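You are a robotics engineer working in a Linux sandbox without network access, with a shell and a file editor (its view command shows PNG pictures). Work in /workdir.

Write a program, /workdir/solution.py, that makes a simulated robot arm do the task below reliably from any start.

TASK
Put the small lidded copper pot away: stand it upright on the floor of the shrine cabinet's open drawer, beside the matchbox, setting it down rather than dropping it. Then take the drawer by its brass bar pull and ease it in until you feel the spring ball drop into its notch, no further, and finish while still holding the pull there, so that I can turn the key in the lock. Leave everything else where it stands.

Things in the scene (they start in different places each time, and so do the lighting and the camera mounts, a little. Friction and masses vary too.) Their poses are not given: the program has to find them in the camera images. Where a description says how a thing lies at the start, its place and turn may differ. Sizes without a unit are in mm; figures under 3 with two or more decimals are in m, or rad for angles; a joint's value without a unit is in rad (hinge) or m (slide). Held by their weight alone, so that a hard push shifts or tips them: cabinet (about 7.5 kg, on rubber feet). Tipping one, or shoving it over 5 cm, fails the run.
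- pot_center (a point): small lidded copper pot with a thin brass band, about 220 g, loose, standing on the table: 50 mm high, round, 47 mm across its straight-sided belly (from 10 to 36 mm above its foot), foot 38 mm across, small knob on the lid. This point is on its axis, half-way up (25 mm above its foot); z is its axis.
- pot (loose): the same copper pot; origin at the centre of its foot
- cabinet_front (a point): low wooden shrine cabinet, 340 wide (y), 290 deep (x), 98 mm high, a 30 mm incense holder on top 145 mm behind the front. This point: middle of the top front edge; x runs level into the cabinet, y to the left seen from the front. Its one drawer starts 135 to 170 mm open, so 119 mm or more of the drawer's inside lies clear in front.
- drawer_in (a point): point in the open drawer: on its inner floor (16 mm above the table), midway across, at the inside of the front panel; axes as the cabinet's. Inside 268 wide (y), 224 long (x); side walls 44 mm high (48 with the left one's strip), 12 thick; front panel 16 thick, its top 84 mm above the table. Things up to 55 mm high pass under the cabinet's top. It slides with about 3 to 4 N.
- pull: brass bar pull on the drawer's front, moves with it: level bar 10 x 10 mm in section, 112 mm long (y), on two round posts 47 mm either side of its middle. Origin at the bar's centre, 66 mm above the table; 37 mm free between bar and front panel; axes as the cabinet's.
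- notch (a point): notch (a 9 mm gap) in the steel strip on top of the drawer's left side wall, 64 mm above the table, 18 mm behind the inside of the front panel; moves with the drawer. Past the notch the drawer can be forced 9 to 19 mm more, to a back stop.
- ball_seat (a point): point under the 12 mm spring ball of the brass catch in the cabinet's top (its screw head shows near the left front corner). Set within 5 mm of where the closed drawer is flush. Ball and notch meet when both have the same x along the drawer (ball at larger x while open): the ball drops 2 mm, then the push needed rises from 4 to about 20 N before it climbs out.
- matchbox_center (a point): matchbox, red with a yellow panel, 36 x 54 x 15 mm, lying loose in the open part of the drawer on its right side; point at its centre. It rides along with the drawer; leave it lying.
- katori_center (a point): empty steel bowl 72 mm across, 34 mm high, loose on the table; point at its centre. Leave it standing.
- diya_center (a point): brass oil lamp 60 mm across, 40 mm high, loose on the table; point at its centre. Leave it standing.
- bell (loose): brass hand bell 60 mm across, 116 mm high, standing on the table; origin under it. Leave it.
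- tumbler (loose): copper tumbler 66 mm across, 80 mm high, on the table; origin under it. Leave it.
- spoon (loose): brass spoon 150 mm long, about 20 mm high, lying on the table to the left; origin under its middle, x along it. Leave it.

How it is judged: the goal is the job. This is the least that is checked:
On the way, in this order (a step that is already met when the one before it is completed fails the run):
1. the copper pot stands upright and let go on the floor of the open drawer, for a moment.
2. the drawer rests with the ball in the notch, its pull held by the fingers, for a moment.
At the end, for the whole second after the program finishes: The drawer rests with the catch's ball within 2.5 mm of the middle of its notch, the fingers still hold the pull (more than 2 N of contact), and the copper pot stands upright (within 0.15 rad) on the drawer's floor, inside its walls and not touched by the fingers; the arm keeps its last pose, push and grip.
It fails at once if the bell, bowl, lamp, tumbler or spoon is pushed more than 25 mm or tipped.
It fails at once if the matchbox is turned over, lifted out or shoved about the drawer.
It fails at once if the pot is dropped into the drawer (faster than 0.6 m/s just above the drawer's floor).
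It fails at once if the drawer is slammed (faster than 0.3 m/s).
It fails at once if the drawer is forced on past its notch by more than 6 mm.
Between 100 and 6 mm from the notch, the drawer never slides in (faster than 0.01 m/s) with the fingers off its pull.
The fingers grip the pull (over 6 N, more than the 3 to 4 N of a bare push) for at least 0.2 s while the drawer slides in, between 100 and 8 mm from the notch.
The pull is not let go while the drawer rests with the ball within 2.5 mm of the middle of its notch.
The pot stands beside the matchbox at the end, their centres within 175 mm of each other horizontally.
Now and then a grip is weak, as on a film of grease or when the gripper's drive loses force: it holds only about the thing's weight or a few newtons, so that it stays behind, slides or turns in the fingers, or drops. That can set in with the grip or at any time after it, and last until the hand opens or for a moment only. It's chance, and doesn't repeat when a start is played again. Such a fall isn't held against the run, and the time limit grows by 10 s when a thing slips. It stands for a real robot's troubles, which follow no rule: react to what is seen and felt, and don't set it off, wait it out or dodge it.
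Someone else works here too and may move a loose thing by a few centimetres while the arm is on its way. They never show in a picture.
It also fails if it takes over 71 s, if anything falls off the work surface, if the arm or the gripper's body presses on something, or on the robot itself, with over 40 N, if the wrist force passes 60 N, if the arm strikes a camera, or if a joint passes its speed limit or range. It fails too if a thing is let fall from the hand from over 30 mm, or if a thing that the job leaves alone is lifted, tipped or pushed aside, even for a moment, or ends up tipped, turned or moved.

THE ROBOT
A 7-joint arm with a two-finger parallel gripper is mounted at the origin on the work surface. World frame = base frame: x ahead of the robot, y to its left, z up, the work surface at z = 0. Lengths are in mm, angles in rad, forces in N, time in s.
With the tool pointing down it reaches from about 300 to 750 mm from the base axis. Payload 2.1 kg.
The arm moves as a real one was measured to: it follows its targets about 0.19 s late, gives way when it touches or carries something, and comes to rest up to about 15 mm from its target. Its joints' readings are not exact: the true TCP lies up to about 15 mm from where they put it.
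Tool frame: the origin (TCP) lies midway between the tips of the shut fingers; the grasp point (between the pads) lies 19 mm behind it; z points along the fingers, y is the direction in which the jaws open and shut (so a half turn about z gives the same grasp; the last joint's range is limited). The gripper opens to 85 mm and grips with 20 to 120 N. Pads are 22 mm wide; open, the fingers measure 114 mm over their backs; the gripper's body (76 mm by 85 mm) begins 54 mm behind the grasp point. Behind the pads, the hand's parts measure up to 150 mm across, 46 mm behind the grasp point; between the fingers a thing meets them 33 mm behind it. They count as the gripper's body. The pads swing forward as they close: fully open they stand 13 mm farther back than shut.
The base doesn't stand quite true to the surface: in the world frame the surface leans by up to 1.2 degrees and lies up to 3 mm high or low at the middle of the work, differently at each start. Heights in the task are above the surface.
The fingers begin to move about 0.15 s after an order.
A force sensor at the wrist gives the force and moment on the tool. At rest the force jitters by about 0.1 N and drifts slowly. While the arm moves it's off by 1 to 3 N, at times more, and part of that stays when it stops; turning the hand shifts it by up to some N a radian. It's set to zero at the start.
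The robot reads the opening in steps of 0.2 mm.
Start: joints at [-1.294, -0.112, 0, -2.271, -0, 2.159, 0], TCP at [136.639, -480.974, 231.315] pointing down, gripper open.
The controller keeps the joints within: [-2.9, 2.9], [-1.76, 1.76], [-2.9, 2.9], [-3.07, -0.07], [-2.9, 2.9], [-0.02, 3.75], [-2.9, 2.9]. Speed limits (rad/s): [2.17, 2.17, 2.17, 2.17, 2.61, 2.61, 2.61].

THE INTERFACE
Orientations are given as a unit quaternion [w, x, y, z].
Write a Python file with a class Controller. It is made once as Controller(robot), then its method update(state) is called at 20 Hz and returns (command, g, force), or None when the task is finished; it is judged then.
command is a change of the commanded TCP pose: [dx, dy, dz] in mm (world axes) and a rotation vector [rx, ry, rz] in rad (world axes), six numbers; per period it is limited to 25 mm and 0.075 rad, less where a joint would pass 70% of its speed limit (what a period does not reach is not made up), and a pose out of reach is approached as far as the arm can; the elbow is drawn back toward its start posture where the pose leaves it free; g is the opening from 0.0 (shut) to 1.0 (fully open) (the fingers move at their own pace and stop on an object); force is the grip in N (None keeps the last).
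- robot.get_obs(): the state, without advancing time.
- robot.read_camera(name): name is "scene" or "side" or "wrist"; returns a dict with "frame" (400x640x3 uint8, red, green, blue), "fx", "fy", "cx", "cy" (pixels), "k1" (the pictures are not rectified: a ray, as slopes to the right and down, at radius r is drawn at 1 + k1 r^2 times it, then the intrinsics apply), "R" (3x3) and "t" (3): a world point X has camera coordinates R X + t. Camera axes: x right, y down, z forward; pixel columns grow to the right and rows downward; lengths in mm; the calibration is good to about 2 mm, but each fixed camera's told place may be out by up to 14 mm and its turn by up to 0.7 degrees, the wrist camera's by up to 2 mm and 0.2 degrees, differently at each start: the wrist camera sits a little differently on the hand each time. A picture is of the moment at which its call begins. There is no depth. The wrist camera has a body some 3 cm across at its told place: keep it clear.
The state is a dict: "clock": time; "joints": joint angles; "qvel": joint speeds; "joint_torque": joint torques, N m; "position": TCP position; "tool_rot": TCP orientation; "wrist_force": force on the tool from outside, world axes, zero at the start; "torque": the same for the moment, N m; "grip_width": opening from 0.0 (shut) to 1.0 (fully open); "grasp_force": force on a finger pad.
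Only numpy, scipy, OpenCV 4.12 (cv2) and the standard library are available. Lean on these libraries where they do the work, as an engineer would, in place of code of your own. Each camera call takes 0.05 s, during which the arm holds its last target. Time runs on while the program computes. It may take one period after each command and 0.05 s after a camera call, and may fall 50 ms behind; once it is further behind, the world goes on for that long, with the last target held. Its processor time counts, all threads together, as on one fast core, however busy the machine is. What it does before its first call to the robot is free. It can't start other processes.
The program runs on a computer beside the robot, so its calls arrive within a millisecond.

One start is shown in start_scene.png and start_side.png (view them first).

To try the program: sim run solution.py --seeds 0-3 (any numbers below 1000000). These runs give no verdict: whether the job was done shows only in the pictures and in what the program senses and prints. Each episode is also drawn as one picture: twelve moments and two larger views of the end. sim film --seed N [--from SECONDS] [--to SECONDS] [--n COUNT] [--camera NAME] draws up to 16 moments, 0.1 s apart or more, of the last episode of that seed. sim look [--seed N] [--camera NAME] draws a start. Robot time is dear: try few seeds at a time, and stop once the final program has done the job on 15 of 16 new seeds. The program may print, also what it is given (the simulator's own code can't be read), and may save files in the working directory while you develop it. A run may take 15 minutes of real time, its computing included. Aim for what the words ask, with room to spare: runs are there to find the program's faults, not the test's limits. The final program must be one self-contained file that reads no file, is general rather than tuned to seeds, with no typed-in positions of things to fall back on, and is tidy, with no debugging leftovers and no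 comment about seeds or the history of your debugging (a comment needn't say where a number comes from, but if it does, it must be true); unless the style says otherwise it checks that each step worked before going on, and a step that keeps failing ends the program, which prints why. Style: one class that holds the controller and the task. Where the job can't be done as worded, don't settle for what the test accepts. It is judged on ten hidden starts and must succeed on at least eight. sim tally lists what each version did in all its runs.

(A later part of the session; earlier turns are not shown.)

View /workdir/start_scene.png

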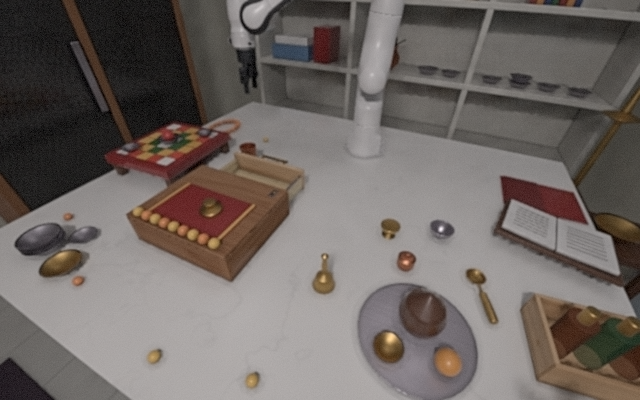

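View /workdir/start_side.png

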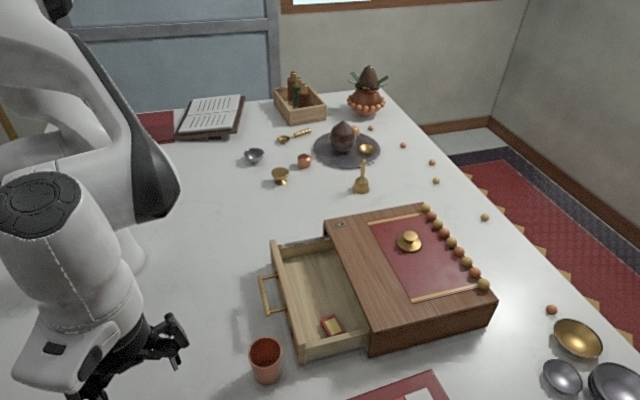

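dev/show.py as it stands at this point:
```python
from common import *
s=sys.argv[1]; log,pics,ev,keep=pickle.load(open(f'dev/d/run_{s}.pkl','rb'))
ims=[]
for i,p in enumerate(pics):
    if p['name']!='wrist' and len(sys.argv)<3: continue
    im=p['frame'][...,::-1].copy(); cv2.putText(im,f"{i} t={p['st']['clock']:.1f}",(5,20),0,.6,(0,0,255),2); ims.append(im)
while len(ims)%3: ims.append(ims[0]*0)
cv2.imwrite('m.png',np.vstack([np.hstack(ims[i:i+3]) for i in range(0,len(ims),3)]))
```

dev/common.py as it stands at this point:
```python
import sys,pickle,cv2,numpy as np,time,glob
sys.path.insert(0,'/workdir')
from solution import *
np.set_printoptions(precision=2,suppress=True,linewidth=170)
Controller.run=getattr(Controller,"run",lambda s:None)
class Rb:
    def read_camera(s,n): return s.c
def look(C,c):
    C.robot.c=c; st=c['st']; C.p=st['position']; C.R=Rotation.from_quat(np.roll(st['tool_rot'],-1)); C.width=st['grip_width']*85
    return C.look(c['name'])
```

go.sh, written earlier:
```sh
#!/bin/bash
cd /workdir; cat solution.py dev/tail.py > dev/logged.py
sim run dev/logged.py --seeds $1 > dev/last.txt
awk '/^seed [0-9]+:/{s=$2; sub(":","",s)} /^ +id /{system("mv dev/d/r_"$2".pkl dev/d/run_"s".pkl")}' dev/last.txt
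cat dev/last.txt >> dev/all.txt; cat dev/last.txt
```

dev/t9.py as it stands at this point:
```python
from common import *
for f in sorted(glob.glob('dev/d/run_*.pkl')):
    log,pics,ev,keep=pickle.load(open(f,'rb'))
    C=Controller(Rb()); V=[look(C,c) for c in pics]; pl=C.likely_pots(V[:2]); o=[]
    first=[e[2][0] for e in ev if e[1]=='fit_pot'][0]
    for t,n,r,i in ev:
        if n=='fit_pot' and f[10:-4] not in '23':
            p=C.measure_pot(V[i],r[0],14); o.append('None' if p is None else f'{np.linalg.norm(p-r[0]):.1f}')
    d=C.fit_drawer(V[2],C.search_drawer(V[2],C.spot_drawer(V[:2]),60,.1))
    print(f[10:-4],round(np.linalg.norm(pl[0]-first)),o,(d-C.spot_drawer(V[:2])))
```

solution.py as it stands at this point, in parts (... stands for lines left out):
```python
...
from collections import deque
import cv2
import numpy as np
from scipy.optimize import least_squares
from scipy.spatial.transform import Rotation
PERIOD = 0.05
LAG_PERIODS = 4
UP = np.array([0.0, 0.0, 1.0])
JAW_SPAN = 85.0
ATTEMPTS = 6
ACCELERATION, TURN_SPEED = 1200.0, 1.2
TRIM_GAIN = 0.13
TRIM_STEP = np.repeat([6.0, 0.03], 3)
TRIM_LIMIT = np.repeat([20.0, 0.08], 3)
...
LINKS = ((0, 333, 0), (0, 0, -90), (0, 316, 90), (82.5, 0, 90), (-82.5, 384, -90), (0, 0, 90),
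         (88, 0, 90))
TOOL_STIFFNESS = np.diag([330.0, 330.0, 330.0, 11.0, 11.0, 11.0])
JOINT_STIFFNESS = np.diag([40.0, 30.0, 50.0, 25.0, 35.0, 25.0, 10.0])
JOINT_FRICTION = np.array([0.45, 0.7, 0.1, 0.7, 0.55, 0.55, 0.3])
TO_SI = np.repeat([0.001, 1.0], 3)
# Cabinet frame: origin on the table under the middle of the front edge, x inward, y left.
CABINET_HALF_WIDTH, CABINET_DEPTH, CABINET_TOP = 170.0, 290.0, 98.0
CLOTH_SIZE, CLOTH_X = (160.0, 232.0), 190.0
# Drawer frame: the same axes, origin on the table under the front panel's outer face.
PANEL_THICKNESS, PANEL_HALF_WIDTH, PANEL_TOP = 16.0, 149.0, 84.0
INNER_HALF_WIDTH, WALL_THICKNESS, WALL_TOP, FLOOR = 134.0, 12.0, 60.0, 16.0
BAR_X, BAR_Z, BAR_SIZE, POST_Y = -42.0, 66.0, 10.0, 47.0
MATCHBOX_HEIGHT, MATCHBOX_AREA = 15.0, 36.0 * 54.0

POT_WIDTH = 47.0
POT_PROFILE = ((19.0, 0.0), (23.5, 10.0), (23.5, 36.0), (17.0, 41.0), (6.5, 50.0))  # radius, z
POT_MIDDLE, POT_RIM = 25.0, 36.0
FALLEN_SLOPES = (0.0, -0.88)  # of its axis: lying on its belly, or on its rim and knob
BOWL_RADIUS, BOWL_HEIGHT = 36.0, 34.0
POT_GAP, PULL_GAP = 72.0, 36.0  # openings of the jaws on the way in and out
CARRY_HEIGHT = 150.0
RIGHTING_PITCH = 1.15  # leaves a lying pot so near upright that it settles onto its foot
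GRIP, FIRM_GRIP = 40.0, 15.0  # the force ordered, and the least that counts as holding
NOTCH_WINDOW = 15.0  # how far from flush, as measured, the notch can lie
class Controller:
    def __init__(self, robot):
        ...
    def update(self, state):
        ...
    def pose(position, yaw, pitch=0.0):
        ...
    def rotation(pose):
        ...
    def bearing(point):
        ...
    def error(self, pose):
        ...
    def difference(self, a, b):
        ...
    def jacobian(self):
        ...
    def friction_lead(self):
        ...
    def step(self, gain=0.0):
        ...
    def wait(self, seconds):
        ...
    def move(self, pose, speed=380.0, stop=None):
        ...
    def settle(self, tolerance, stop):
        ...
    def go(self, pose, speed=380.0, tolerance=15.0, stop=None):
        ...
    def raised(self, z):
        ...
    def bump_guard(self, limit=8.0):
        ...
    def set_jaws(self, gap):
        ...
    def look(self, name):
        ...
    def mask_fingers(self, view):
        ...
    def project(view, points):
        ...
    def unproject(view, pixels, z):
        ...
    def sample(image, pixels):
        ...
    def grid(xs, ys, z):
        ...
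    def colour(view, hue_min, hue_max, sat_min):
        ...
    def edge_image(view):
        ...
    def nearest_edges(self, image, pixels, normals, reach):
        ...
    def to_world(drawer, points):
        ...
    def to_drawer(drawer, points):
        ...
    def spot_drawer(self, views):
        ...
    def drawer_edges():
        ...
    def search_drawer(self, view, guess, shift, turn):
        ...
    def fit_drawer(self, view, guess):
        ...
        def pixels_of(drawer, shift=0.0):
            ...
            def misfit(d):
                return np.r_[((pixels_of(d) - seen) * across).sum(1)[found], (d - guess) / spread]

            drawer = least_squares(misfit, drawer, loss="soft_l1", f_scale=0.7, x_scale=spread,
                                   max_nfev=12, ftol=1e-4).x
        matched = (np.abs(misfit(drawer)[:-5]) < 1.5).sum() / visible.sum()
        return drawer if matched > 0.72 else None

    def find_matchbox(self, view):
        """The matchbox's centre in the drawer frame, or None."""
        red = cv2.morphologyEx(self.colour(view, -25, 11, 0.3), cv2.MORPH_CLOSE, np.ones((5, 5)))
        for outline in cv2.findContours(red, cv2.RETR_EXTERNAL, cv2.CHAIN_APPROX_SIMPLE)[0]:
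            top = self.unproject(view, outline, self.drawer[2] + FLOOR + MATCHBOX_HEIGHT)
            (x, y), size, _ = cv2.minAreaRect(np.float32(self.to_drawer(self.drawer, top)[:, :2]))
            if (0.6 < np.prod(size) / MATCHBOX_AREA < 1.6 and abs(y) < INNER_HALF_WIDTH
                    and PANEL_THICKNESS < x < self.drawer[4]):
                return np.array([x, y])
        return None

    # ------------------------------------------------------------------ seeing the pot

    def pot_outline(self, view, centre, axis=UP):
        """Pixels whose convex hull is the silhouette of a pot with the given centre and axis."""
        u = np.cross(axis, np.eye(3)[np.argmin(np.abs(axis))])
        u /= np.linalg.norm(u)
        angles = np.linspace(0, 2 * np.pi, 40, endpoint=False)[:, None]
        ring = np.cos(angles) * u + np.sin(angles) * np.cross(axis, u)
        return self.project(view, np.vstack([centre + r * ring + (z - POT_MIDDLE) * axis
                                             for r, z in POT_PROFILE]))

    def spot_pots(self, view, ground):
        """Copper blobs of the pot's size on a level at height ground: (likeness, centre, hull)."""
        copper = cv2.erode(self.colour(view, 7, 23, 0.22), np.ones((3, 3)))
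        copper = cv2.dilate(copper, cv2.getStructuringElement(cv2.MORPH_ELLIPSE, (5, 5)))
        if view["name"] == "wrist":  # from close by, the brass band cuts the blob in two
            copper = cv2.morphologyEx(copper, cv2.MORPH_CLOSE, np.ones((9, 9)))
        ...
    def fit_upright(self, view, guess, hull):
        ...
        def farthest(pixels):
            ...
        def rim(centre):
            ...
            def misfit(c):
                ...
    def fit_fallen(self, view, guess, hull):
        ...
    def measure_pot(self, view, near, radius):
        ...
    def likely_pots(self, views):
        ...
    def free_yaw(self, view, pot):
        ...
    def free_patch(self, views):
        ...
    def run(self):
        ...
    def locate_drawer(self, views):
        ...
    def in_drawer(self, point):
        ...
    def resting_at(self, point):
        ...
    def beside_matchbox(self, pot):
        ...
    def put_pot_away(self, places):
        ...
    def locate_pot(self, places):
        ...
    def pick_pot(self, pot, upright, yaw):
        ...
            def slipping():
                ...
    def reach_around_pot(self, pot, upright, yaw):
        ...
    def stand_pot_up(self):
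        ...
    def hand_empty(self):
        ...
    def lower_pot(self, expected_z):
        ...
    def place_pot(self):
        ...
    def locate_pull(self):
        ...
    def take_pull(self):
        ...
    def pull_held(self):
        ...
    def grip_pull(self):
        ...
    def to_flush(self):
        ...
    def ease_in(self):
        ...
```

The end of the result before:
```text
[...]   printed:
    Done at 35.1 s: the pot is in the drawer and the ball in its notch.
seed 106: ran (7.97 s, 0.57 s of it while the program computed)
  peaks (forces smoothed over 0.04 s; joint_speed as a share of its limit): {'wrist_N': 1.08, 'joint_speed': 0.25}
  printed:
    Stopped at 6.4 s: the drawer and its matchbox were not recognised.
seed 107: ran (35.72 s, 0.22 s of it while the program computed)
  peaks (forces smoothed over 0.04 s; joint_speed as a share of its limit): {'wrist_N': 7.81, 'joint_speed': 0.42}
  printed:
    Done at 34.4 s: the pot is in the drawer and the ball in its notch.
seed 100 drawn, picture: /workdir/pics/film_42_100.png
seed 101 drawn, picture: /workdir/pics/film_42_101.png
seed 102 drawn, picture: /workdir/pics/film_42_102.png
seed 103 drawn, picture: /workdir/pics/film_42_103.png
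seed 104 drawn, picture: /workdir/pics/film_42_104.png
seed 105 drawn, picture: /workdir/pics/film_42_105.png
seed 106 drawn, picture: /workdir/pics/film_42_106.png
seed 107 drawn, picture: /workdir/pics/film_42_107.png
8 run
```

```bash
cd /workdir; dev/go.sh 106; python3 dev/show.py 106 all
```

View /workdir/m.png

View /workdir/pics/film_42_100.png

```text
seed 106: ran (8.05 s, 0.65 s of it while the program computed)
  peaks (forces smoothed over 0.04 s; joint_speed as a share of its limit): {'wrist_N': 1.08, 'joint_speed': 0.25}
  printed:
      0.1 likely_pots -> [array([578.72, 264.59,  25.  ]), array([ 592.08, -533.74,   25.  ]), array([ 292.55, -689.75,   25.  ]), array([ 405.68, -405.31,   25.  ]), array([ 674.1 , -302.74,   25.  ]), array([ 437.02, -679.53,   25.  ])] 
      0.1 spot_drawer -> [ 453.27 -121.32    0.     -0.04  152.  ] 
      3.0 fit_drawer -> [ 455.83 -136.55   -2.04   -0.04  166.79] 
      3.0 find_matchbox -> None 
      4.8 fit_drawer -> [ 456.1  -136.69   -0.87   -0.03  167.03] 
      4.8 find_matchbox -> None 
      6.5 fit_drawer -> [ 455.82 -135.93   -1.75   -0.03  166.79] 
      6.5 find_matchbox -> None 
    Stopped at 6.5 s: the drawer and its matchbox were not recognised.
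    id 218.779
seed 106 drawn, picture: /workdir/pics/film_43_106.png
1 run
```

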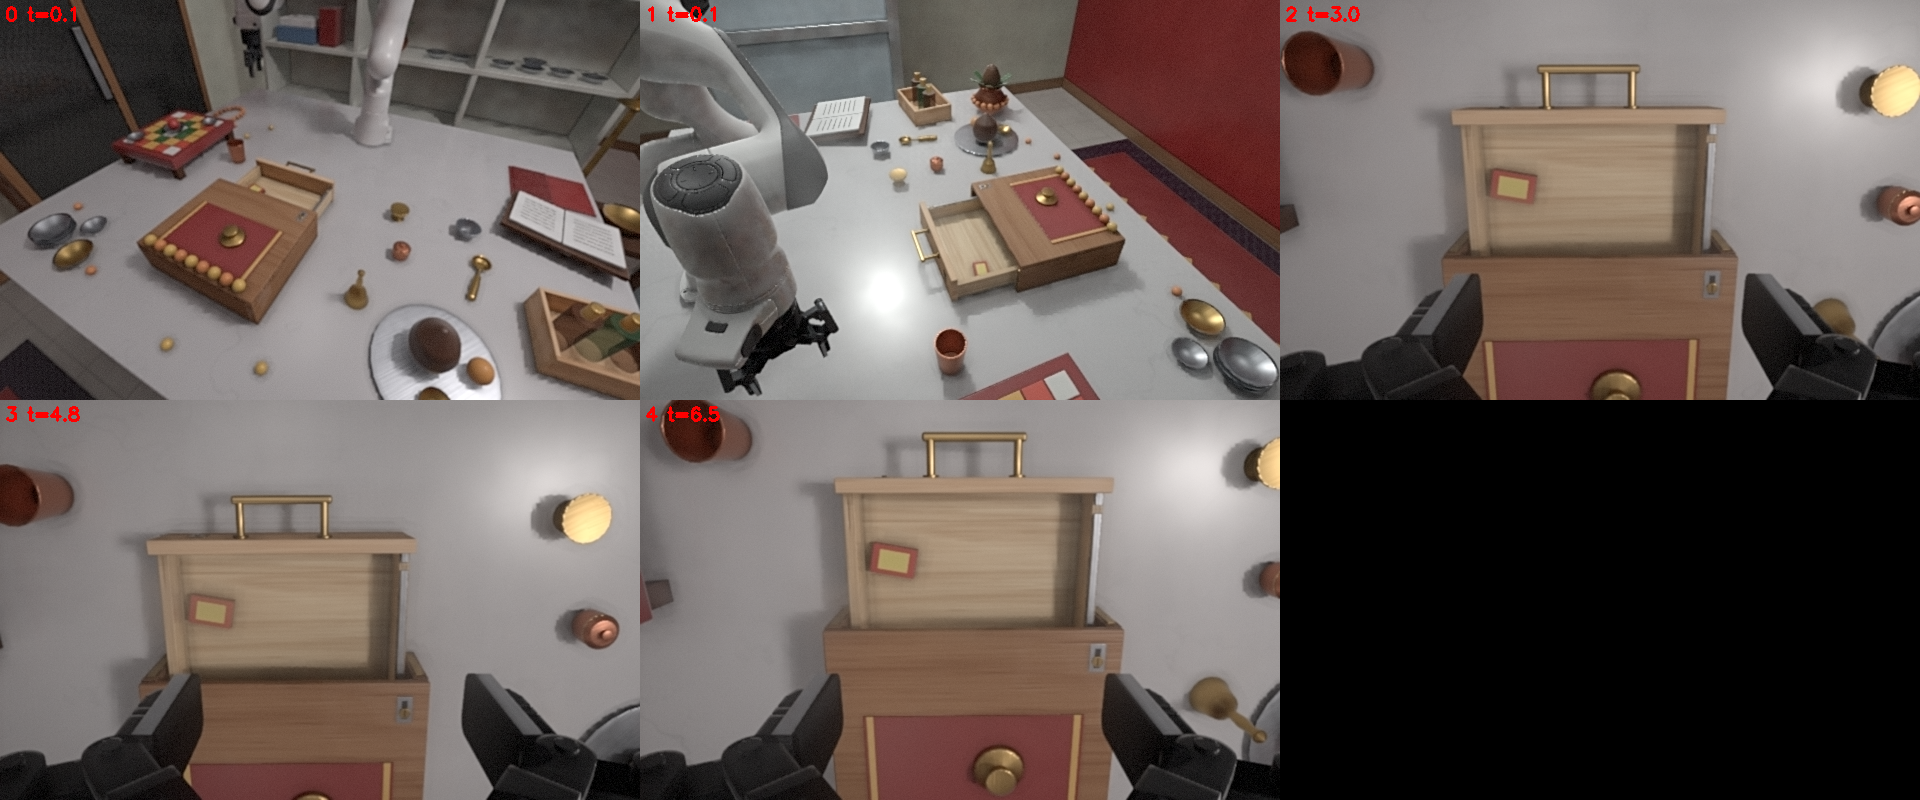

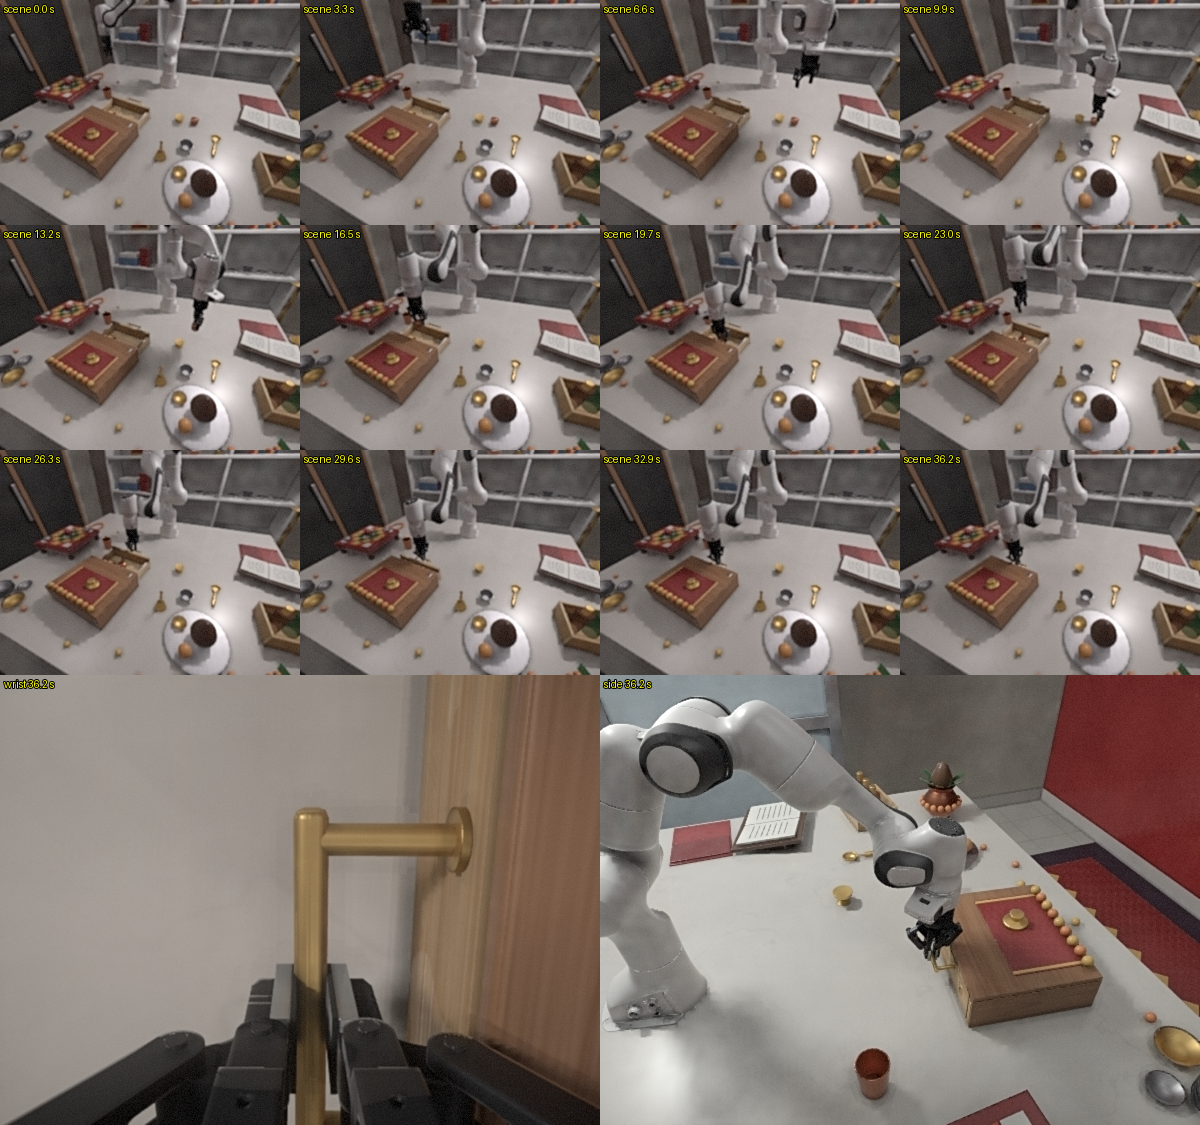

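```bash
cd /workdir; python3 - <<'E'
s=open('solution.py').read()
def between(a,b,new):
    global s
    i=s.index(a); j=s.index(b,i) if b else len(s); s=s[:i]+new+s[j:]
between('    def find_matchbox','    # ------------------------------------------------------------------ seeing the pot','''    def find_matchbox(self, view):
        """The matchbox's centre in the drawer frame, by its yellow panel in red; or None."""
        cell, half = 2.0, 17
        xs = np.arange(PANEL_THICKNESS - 16, self.drawer[4] + 16, cell)
        ys = np.arange(-INNER_HALF_WIDTH - 16, INNER_HALF_WIDTH + 16, cell)
        top = self.to_world(self.drawer, self.grid(xs, ys, FLOOR + MATCHBOX_HEIGHT))
        pixels = self.project(view, top)
        r, g, b = cv2.split(self.sample(view["rgb"], pixels))
        redness = (r - g) / (r + g + b + 0.1)
        redness[self.sample(view["clear"], pixels) == 0] = np.median(redness)
        offsets = np.arange(-half, half + 1) * cell
        best = (MATCHBOX_CONTRAST, None)
        for turn in np.arange(0, np.pi, np.pi / 18):
            x, y, _ = np.abs(self.to_drawer((0, 0, 0, turn), self.grid(offsets, offsets, 0))).T
            inset = np.minimum(MATCHBOX_SIZE[0] / 2 - x, MATCHBOX_SIZE[1] / 2 - y)
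            border, panel = (inset > 0) & (inset < 6), inset > 8
            pattern = np.float32(border / border.sum() - panel / panel.sum())
            _, peak, _, (j, i) = cv2.minMaxLoc(cv2.matchTemplate(redness, pattern, cv2.TM_CCORR))
            if peak > best[0]:
                best = (peak, np.array([xs[i + half], ys[j + half]]))
        return best[1]

''')
s=s.replace("MATCHBOX_HEIGHT, MATCHBOX_AREA = 15.0, 36.0 * 54.0","MATCHBOX_SIZE, MATCHBOX_HEIGHT = (36.0, 54.0), 15.0\nMATCHBOX_CONTRAST = 0.04  # least excess of redness of its border over its panel")
open('solution.py','w').write(s)
E
cat > dev/t12.py <<'E'
from common import *
import solution
for f in sorted(glob.glob('dev/d/run_*.pkl')):
    log,pics,ev,keep=pickle.load(open(f,'rb'))
    C=Controller(Rb()); V=[look(C,c) for c in pics]; o=[]
    C.drawer=[e[2] for e in ev if e[1]=='fit_drawer'][0]
    for t,n,r,i in ev:
        if n=='find_matchbox':
            solution.MATCHBOX_CONTRAST=.04; m=C.find_matchbox(V[i]); k=.04
            while k<.4:
                solution.MATCHBOX_CONTRAST=k+.01
                if C.find_matchbox(V[i]) is None: break
                k+=.01
            o.append(f"{r} {m} {k:.2f} |")
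    print(f[10:-4],*o)
E
python3 dev/t12.py
```

```text
10 [ 92.84 -90.15] [ 94. -90.] 0.15 | [ 92.67 -82.38] [ 94. -84.] 0.17 |
106 None [100. -98.] 0.09 | None [100. -98.] 0.07 | None [100. -96.] 0.11 |
11 [ 73.73 -97.91] [ 74. -98.] 0.16 | [ 73.8  -92.09] [ 74. -92.] 0.20 |
12 [ 90.33 -98.44] [ 90. -98.] 0.12 | [ 90.42 -91.27] [ 90. -92.] 0.14 |
13 [ 80.77 -98.81] [  82. -100.] 0.13 | [ 81.75 -91.81] [ 82. -92.] 0.15 |
14 [ 98.62 -92.04] [ 98. -92.] 0.10 | [102.95 -86.01] [102. -86.] 0.13 |
15 [ 95.25 -92.86] [ 96. -96.] 0.07 | [ 95.28 -87.21] [ 96. -88.] 0.08 |
16 [100.32 -91.13] [100. -92.] 0.11 | [101.89 -84.78] [102. -84.] 0.13 |
17 [ 80.71 -92.66] [ 82. -92.] 0.15 |
18 [104.51 -92.83] [106. -94.] 0.12 | [105.36 -86.09] [106. -86.] 0.17 |
19 [ 90.89 -93.97] [ 90. -94.] 0.10 |
2 [ 86.18 -97.75] [ 86. -98.] 0.16 |
3 [ 80.11 -97.37] [ 80. -98.] 0.15 |
4 [ 97.41 -97.53] [ 98. -98.] 0.13 |
5 [ 76.51 -97.81] [ 76. -98.] 0.15 |
6 [104.16 -95.17] [104. -96.] 0.13 |
7 [ 77.26 -90.07] [ 78. -90.] 0.15 |
8 [ 97.5  -95.32] [ 98. -96.] 0.15 | [ 99.04 -88.86] [100. -90.] 0.19 |
9 [100.65 -89.79] [102. -90.] 0.12 | [103.07 -83.46] [104. -84.] 0.16 |
```

```bash
cd /workdir; python3 - <<'E'
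s=open('solution.py').read()
a='''            x, y, _ = np.abs(self.to_drawer((0, 0, 0, turn), self.grid(offsets, offsets, 0))).T
            inset = np.minimum(MATCHBOX_SIZE[0] / 2 - x, MATCHBOX_SIZE[1] / 2 - y)
'''
assert a in s
s=s.replace(a,'''            local = self.to_drawer((0, 0, 0, turn), self.grid(offsets, offsets, 0))
            inset = (np.divide(MATCHBOX_SIZE, 2) - np.abs(local[..., :2])).min(axis=2)
''').replace("MATCHBOX_CONTRAST = 0.04","MATCHBOX_CONTRAST = 0.03")
open('solution.py','w').write(s)
E
python3 dev/t12.py | head -3; sim run solution.py --seeds 106,200-207 | tee dev/f2.txt
```

```text
10 [ 92.84 -90.15] [ 94. -90.] 0.15 | [ 92.67 -82.38] [ 94. -84.] 0.17 |
106 None [100. -98.] 0.09 | None [100. -98.] 0.07 | None [100. -96.] 0.11 |
11 [ 73.73 -97.91] [ 74. -98.] 0.16 | [ 73.8  -92.09] [ 74. -92.] 0.20 |
seed 106: ran (34.68 s, 0.18 s of it while the program computed)
  peaks (forces smoothed over 0.04 s; joint_speed as a share of its limit): {'wrist_N': 8.69, 'joint_speed': 0.44}
  printed:
    Done at 33.4 s: the pot is in the drawer and the ball in its notch.
seed 200: ran (32.23 s, 0.18 s of it while the program computed)
  peaks (forces smoothed over 0.04 s; joint_speed as a share of its limit): {'wrist_N': 8.71, 'joint_speed': 0.44}
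  printed:
    Done at 30.9 s: the pot is in the drawer and the ball in its notch.
seed 201: ran (34.77 s, 0.17 s of it while the program computed)
  peaks (forces smoothed over 0.04 s; joint_speed as a share of its limit): {'wrist_N': 8.47, 'joint_speed': 0.43}
  printed:
    Done at 33.5 s: the pot is in the drawer and the ball in its notch.
seed 202: ran (34.93 s, 0.18 s of it while the program computed)
  peaks (forces smoothed over 0.04 s; joint_speed as a share of its limit): {'wrist_N': 8.29, 'joint_speed': 0.43}
  printed:
    Done at 33.6 s: the pot is in the drawer and the ball in its notch.
seed 203: ran (38.94 s, 0.14 s of it while the program computed)
  peaks (forces smoothed over 0.04 s; joint_speed as a share of its limit): {'wrist_N': 7.92, 'joint_speed': 0.44}; upsets: ['pot was moved 23 mm at 6.8 s']
  printed:
    Done at 37.6 s: the pot is in the drawer and the ball in its notch.
seed 204: ran (43.03 s, 0.17 s of it while the program computed)
  peaks (forces smoothed over 0.04 s; joint_speed as a share of its limit): {'wrist_N': 7.94, 'joint_speed': 0.43}
  printed:
    Done at 41.7 s: the pot is in the drawer and the ball in its notch.
seed 205: ran (36.94 s, 0.19 s of it while the program computed)
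  peaks (forces smoothed over 0.04 s; joint_speed as a share of its limit): {'wrist_N': 8.88, 'joint_speed': 0.43}; upsets: ['pot was moved 21 mm at 6.7 s']
  printed:
    Done at 35.6 s: the pot is in the drawer and the ball in its notch.
seed 206: ran (39.29 s, 0.19 s of it while the program computed)
  peaks (forces smoothed over 0.04 s; joint_speed as a share of its limit): {'wrist_N': 8.22, 'joint_speed': 0.43}; upsets: ['pot was moved 22 mm at 6.8 s']
  printed:
    Done at 38.0 s: the pot is in the drawer and the ball in its notch.
seed 207: ran (36.3 s, 0.25 s of it while the program computed)
  peaks (forces smoothed over 0.04 s; joint_speed as a share of its limit): {'wrist_N': 7.88, 'joint_speed': 0.43}; upsets: ['pot was moved 16 mm at 5.4 s']
  printed:
    Done at 35.0 s: the pot is in the drawer and the ball in its notch.
seed 106 drawn, picture: /workdir/pics/film_52_106.png
seed 200 drawn, picture: /workdir/pics/film_52_200.png
seed 201 drawn, picture: /workdir/pics/film_52_201.png
seed 202 drawn, picture: /workdir/pics/film_52_202.png
seed 203 drawn, picture: /workdir/pics/film_52_203.png
seed 204 drawn, picture: /workdir/pics/film_52_204.png
seed 205 drawn, picture: /workdir/pics/film_52_205.png
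seed 206 drawn, picture: /workdir/pics/film_52_206.png
seed 207 drawn, picture: /workdir/pics/film_52_207.png
9 run
```

```bash
cd /workdir; sim run solution.py --seeds 208-215 | tee dev/f3.txt | grep -v drawn; python3 - <<'E'
import cv2,numpy as np,glob
ims=[]
for s in range(200,216):
    f=sorted(glob.glob(f'pics/film_*_{s}.png'))[-1]; im=cv2.imread(f)
    t=np.vstack([np.hstack([im[:225,:300],im[450:675,900:]]),cv2.resize(im[675:],(600,225))]); cv2.putText(t,str(s),(250,250),0,.8,(0,0,255),2); ims.append(t)
for k,n in ((0,'m.png'),(8,'m2.png')):
    g=ims[k:k+8]+[ims[0]*0]; cv2.imwrite(n,np.vstack([np.hstack(g[i:i+3]) for i in (0,3,6)]))
E
```

View /workdir/m.png

View /workdir/m2.png

```text
seed 208: ran (36.42 s, 0.22 s of it while the program computed)
  peaks (forces smoothed over 0.04 s; joint_speed as a share of its limit): {'wrist_N': 8.53, 'joint_speed': 0.45}
  printed:
    Done at 35.1 s: the pot is in the drawer and the ball in its notch.
seed 209: ran (35.34 s, 0.24 s of it while the program computed)
  peaks (forces smoothed over 0.04 s; joint_speed as a share of its limit): {'wrist_N': 8.18, 'joint_speed': 0.44}
  printed:
    Done at 34.0 s: the pot is in the drawer and the ball in its notch.
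seed 210: ran (35.87 s, 0.27 s of it while the program computed)
  peaks (forces smoothed over 0.04 s; joint_speed as a share of its limit): {'wrist_N': 8.4, 'joint_speed': 0.43}; upsets: ['pot was moved 23 mm at 6.0 s']
  printed:
    Done at 34.6 s: the pot is in the drawer and the ball in its notch.
seed 211: ran (35.24 s, 0.19 s of it while the program computed)
  peaks (forces smoothed over 0.04 s; joint_speed as a share of its limit): {'wrist_N': 8.09, 'joint_speed': 0.42}; upsets: ['pot was moved 22 mm at 6.3 s']
  printed:
    Done at 33.9 s: the pot is in the drawer and the ball in its notch.
seed 212: ran (38.58 s, 0.23 s of it while the program computed)
  peaks (forces smoothed over 0.04 s; joint_speed as a share of its limit): {'wrist_N': 8.99, 'joint_speed': 0.42}
  printed:
    Done at 37.3 s: the pot is in the drawer and the ball in its notch.
seed 213: ran (34.39 s, 0.19 s of it while the program computed)
  peaks (forces smoothed over 0.04 s; joint_speed as a share of its limit): {'wrist_N': 7.84, 'joint_speed': 0.45}
  printed:
    Done at 33.1 s: the pot is in the drawer and the ball in its notch.
seed 214: ran (35.75 s, 0.2 s of it while the program computed)
  peaks (forces smoothed over 0.04 s; joint_speed as a share of its limit): {'wrist_N': 8.55, 'joint_speed': 0.42}; upsets: ['pot was moved 24 mm at 6.4 s']
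  printed:
    Done at 34.5 s: the pot is in the drawer and the ball in its notch.
seed 215: ran (40.74 s, 0.19 s of it while the program computed)
  peaks (forces smoothed over 0.04 s; joint_speed as a share of its limit): {'wrist_N': 8.14, 'joint_speed': 0.44}; upsets: ['pot was moved 25 mm at 6.5 s']
  printed:
    Done at 39.4 s: the pot is in the drawer and the ball in its notch.
8 run
```

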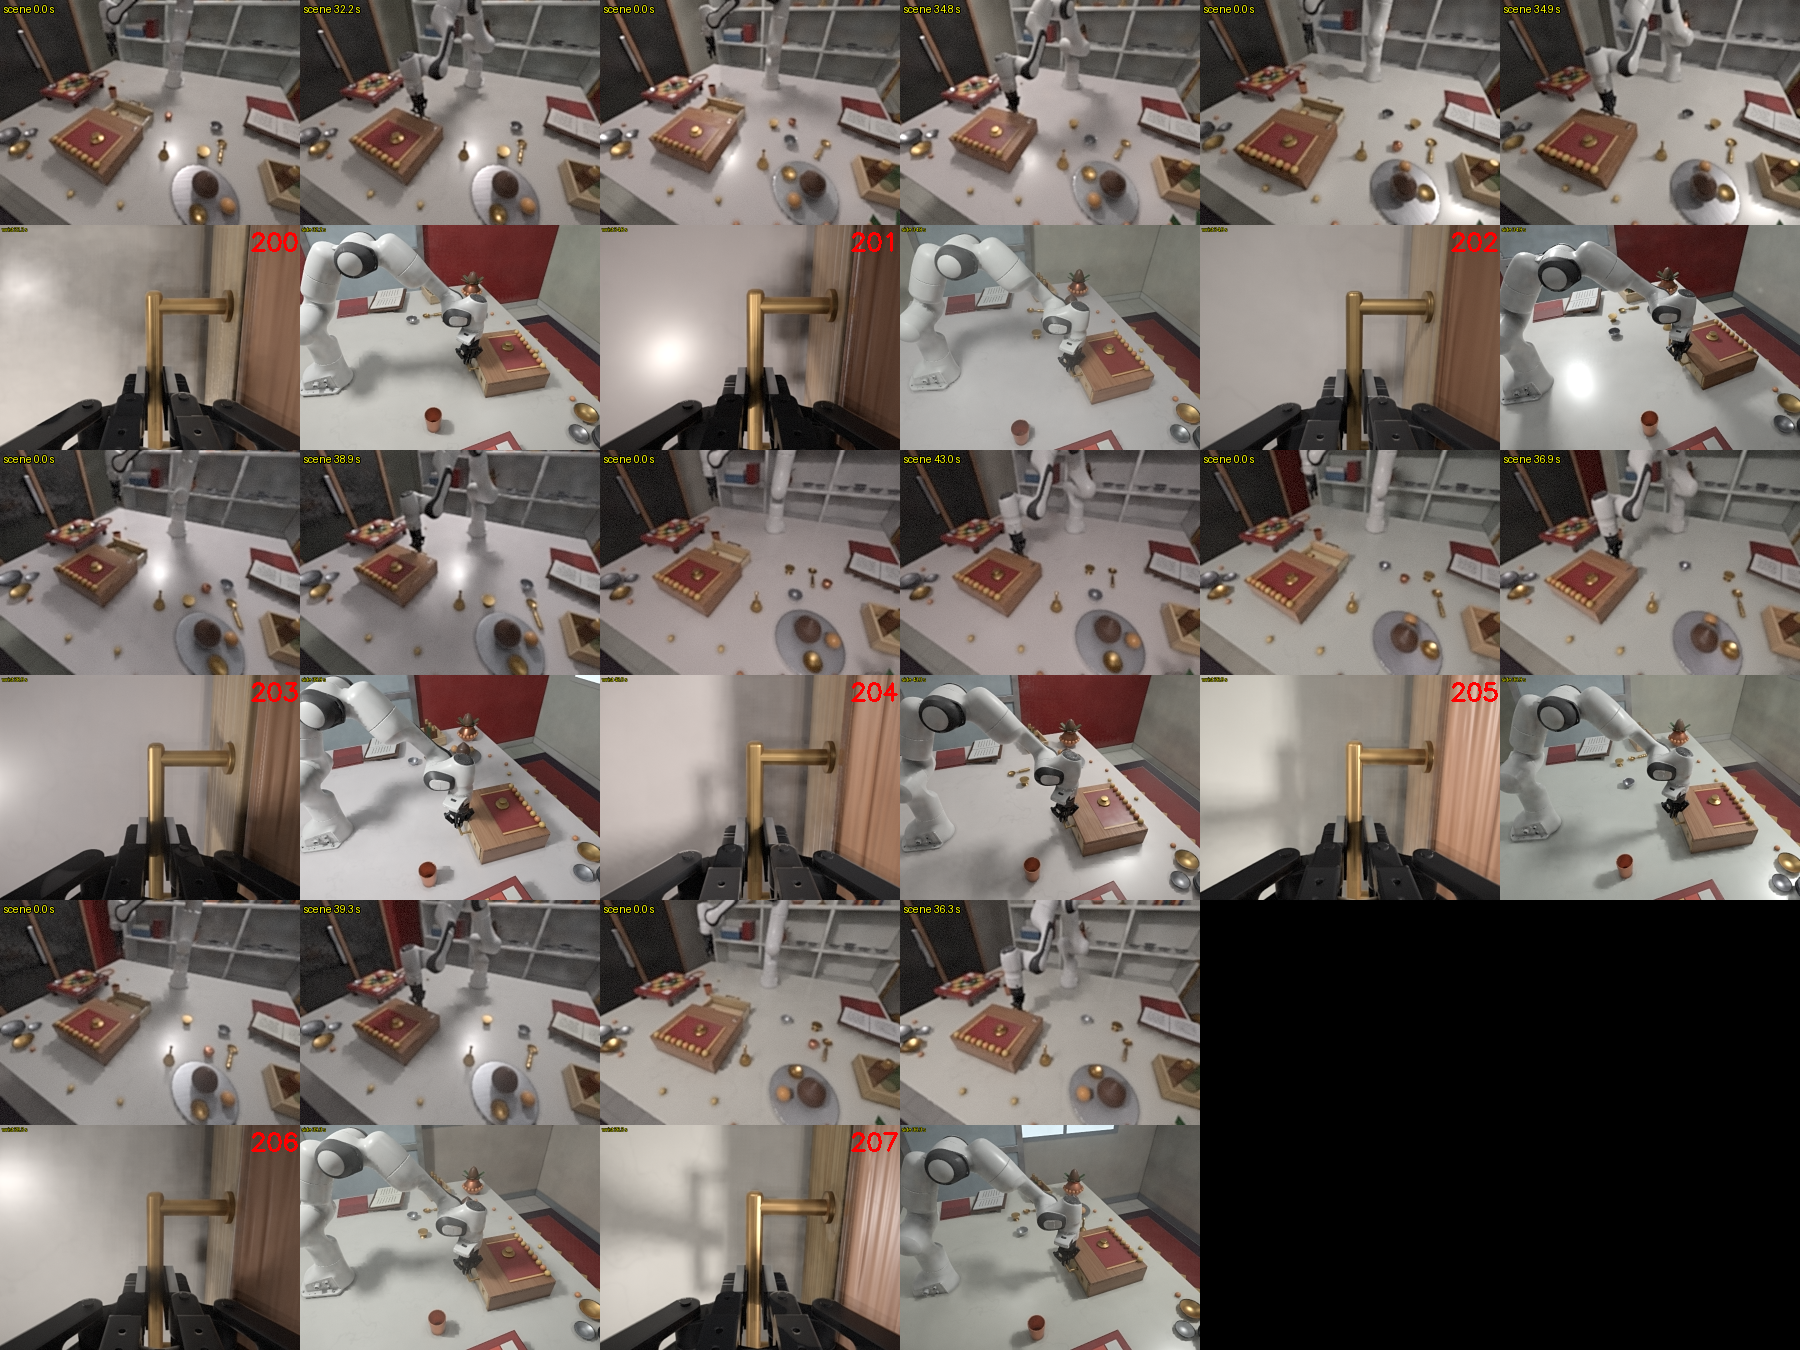

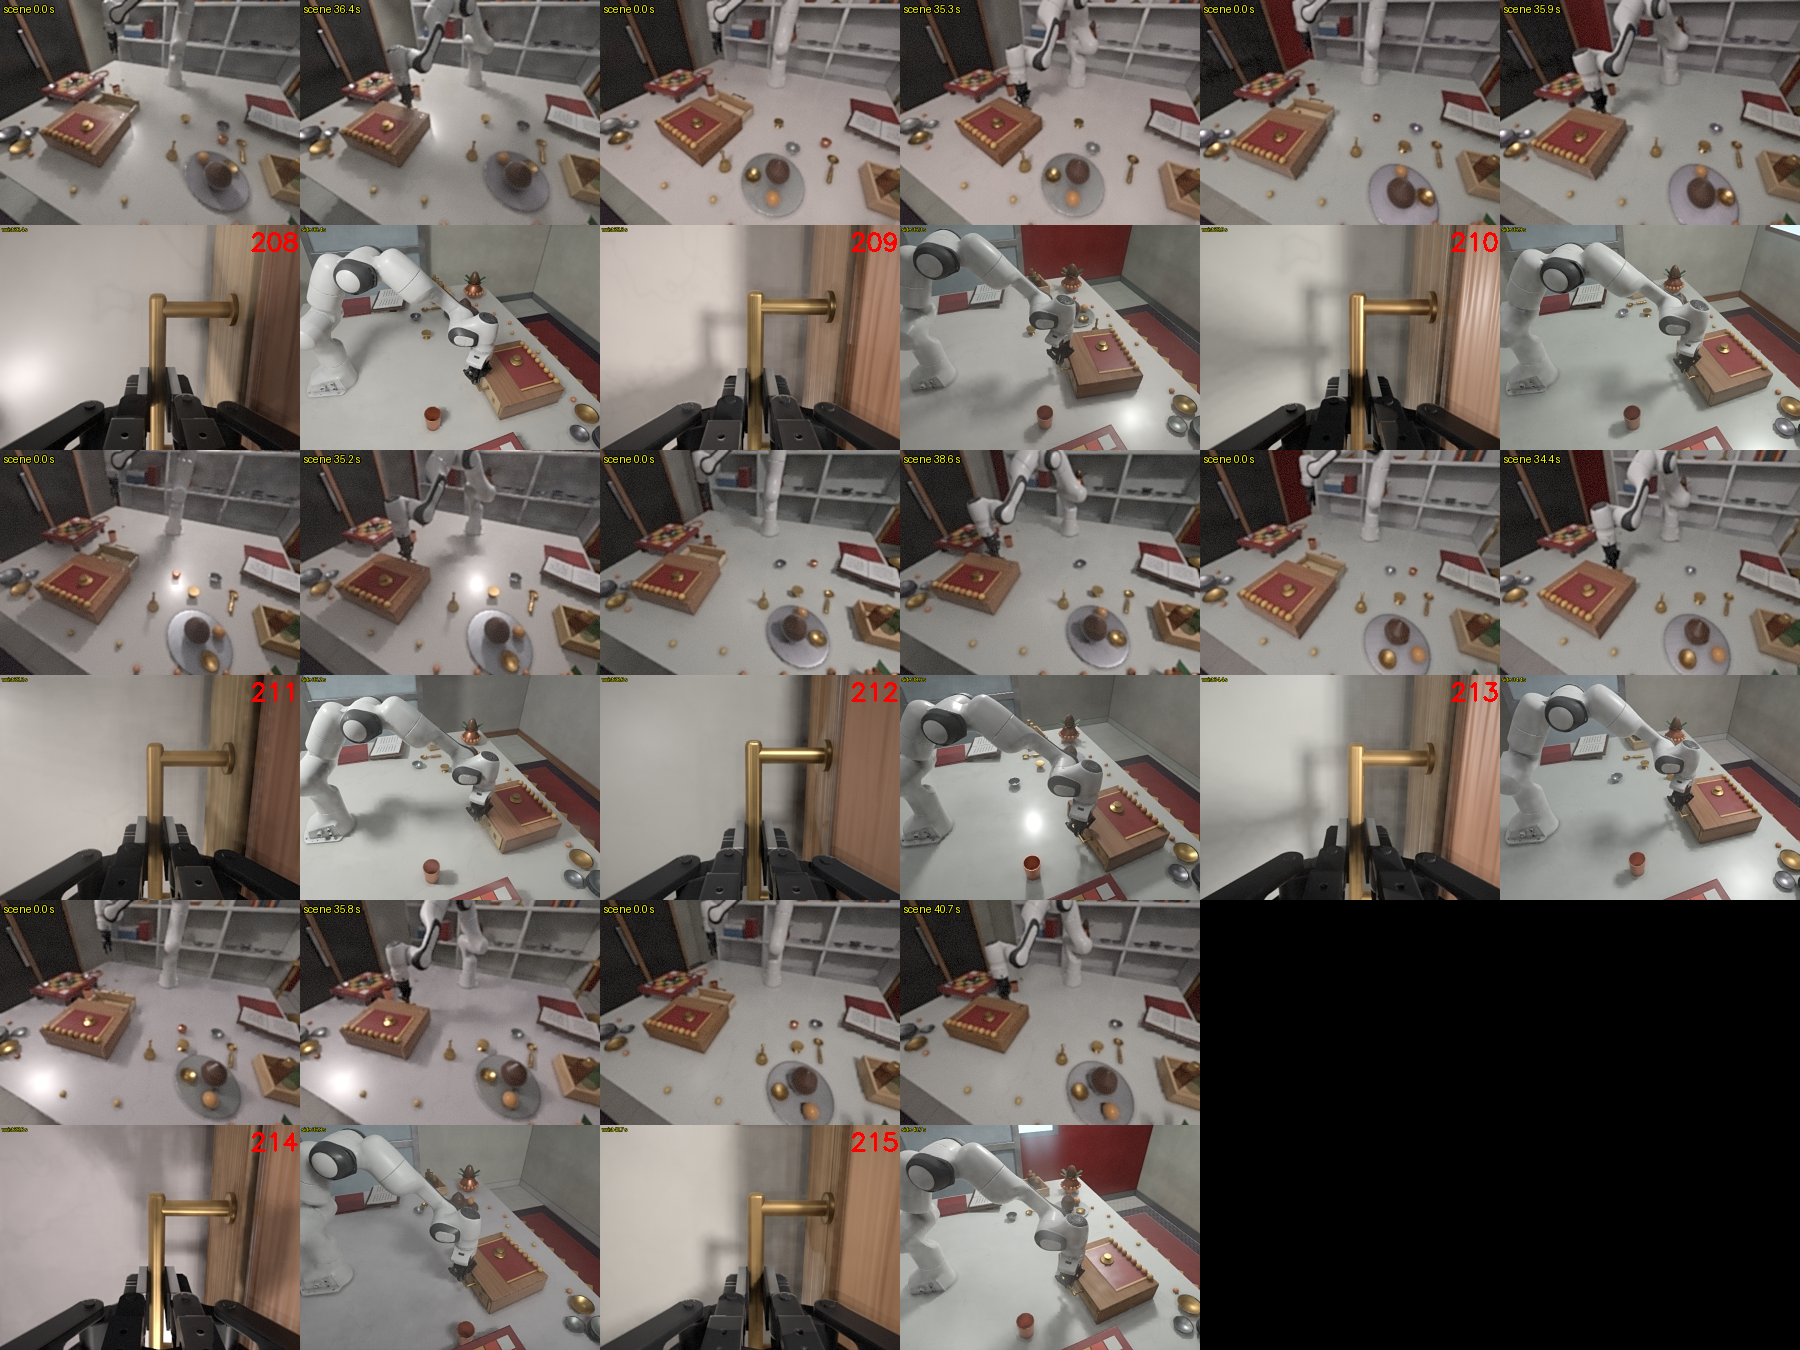

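```bash
cd /workdir; a=$(sim film --seed 204 --from 7 --to 22 --n 16 --camera wrist | awk '{print $2}'); b=$(sim film --seed 212 --from 5 --to 27.5 --n 16 --camera wrist | awk '{print $2}'); python3 -c "
import cv2,numpy as np
cv2.imwrite('m.png',np.vstack([cv2.imread('$a'),cv2.imread('$b')]))"; sim tally; grep -n -i -E "dbg|seed|print" solution.py
```

View /workdir/m.png

```text
version 1, dev/probe.py: 1 runs, on seeds 0; peak wrist force 0 N, highest fall 0 mm, largest shift of a thing to be left alone 0 mm
version 2, dev/survey.py: 2 runs, on seeds 0-1; peak wrist force 1 N, highest fall 0 mm, largest shift of a thing to be left alone 0 mm
version 3, dev/survey.py: 8 runs, on seeds 2-9; peak wrist force 1 N, highest fall 0 mm, largest shift of a thing to be left alone 0 mm
version 4, dev/logged.py: 2 runs, on seeds 2-3; peak wrist force 14 N, highest fall 0 mm, largest shift of a thing to be left alone 0 mm
version 5, dev/logged.py: 4 runs, on seeds 4-7; peak wrist force 12 N, highest fall 0 mm, largest shift of a thing to be left alone 0 mm
version 6, dev/logged.py: 8 runs, on seeds 8-15; peak wrist force 22 N, highest fall 0 mm, largest shift of a thing to be left alone 0 mm
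version 7, dev/logged.py: 4 runs, on seeds 16-19; peak wrist force 6 N, highest fall 93 mm, largest shift of a thing to be left alone 1 mm
version 8, dev/logged.py: 3 runs, on seeds 16,18-19; peak wrist force 6 N, highest fall 106 mm, largest shift of a thing to be left alone 1 mm
version 9, dev/logged.py: 2 runs, on seeds 16,19; peak wrist force 8 N, highest fall 104 mm, largest shift of a thing to be left alone 0 mm
version 10, solution.py: 8 runs, on seeds 100-107; peak wrist force 9 N, highest fall 0 mm, largest shift of a thing to be left alone 0 mm
version 11, dev/logged.py: 1 runs, on seeds 106; peak wrist force 1 N, highest fall 0 mm, largest shift of a thing to be left alone 0 mm
version 12, solution.py as it stands: 17 runs, on seeds 106,200-215; peak wrist force 9 N, highest fall 0 mm, largest shift of a thing to be left alone 0 mm
87:            print(f"Stopped at {self.clock:.1f} s: {reason}.")
602:        print(f"Done at {self.clock:.1f} s: the pot is in the drawer and the ball in its notch.")
```

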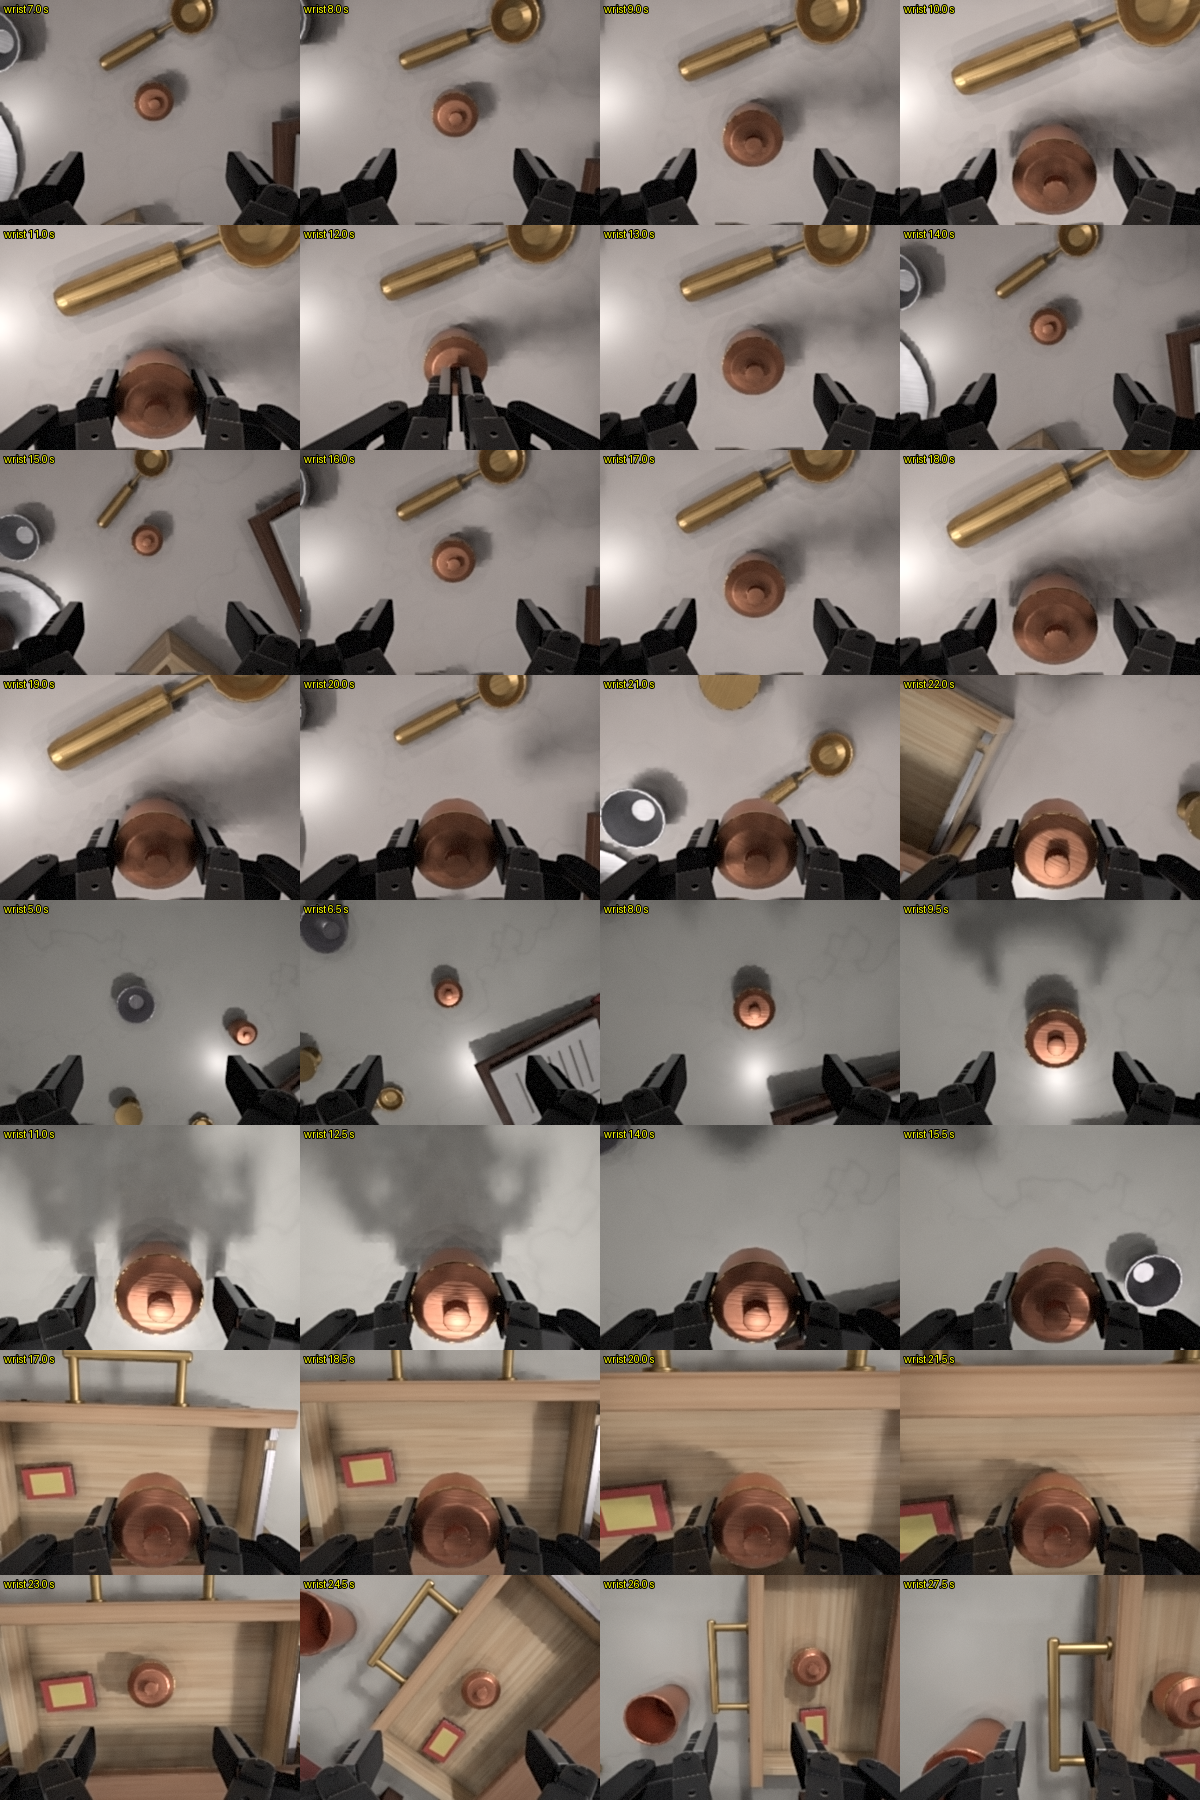

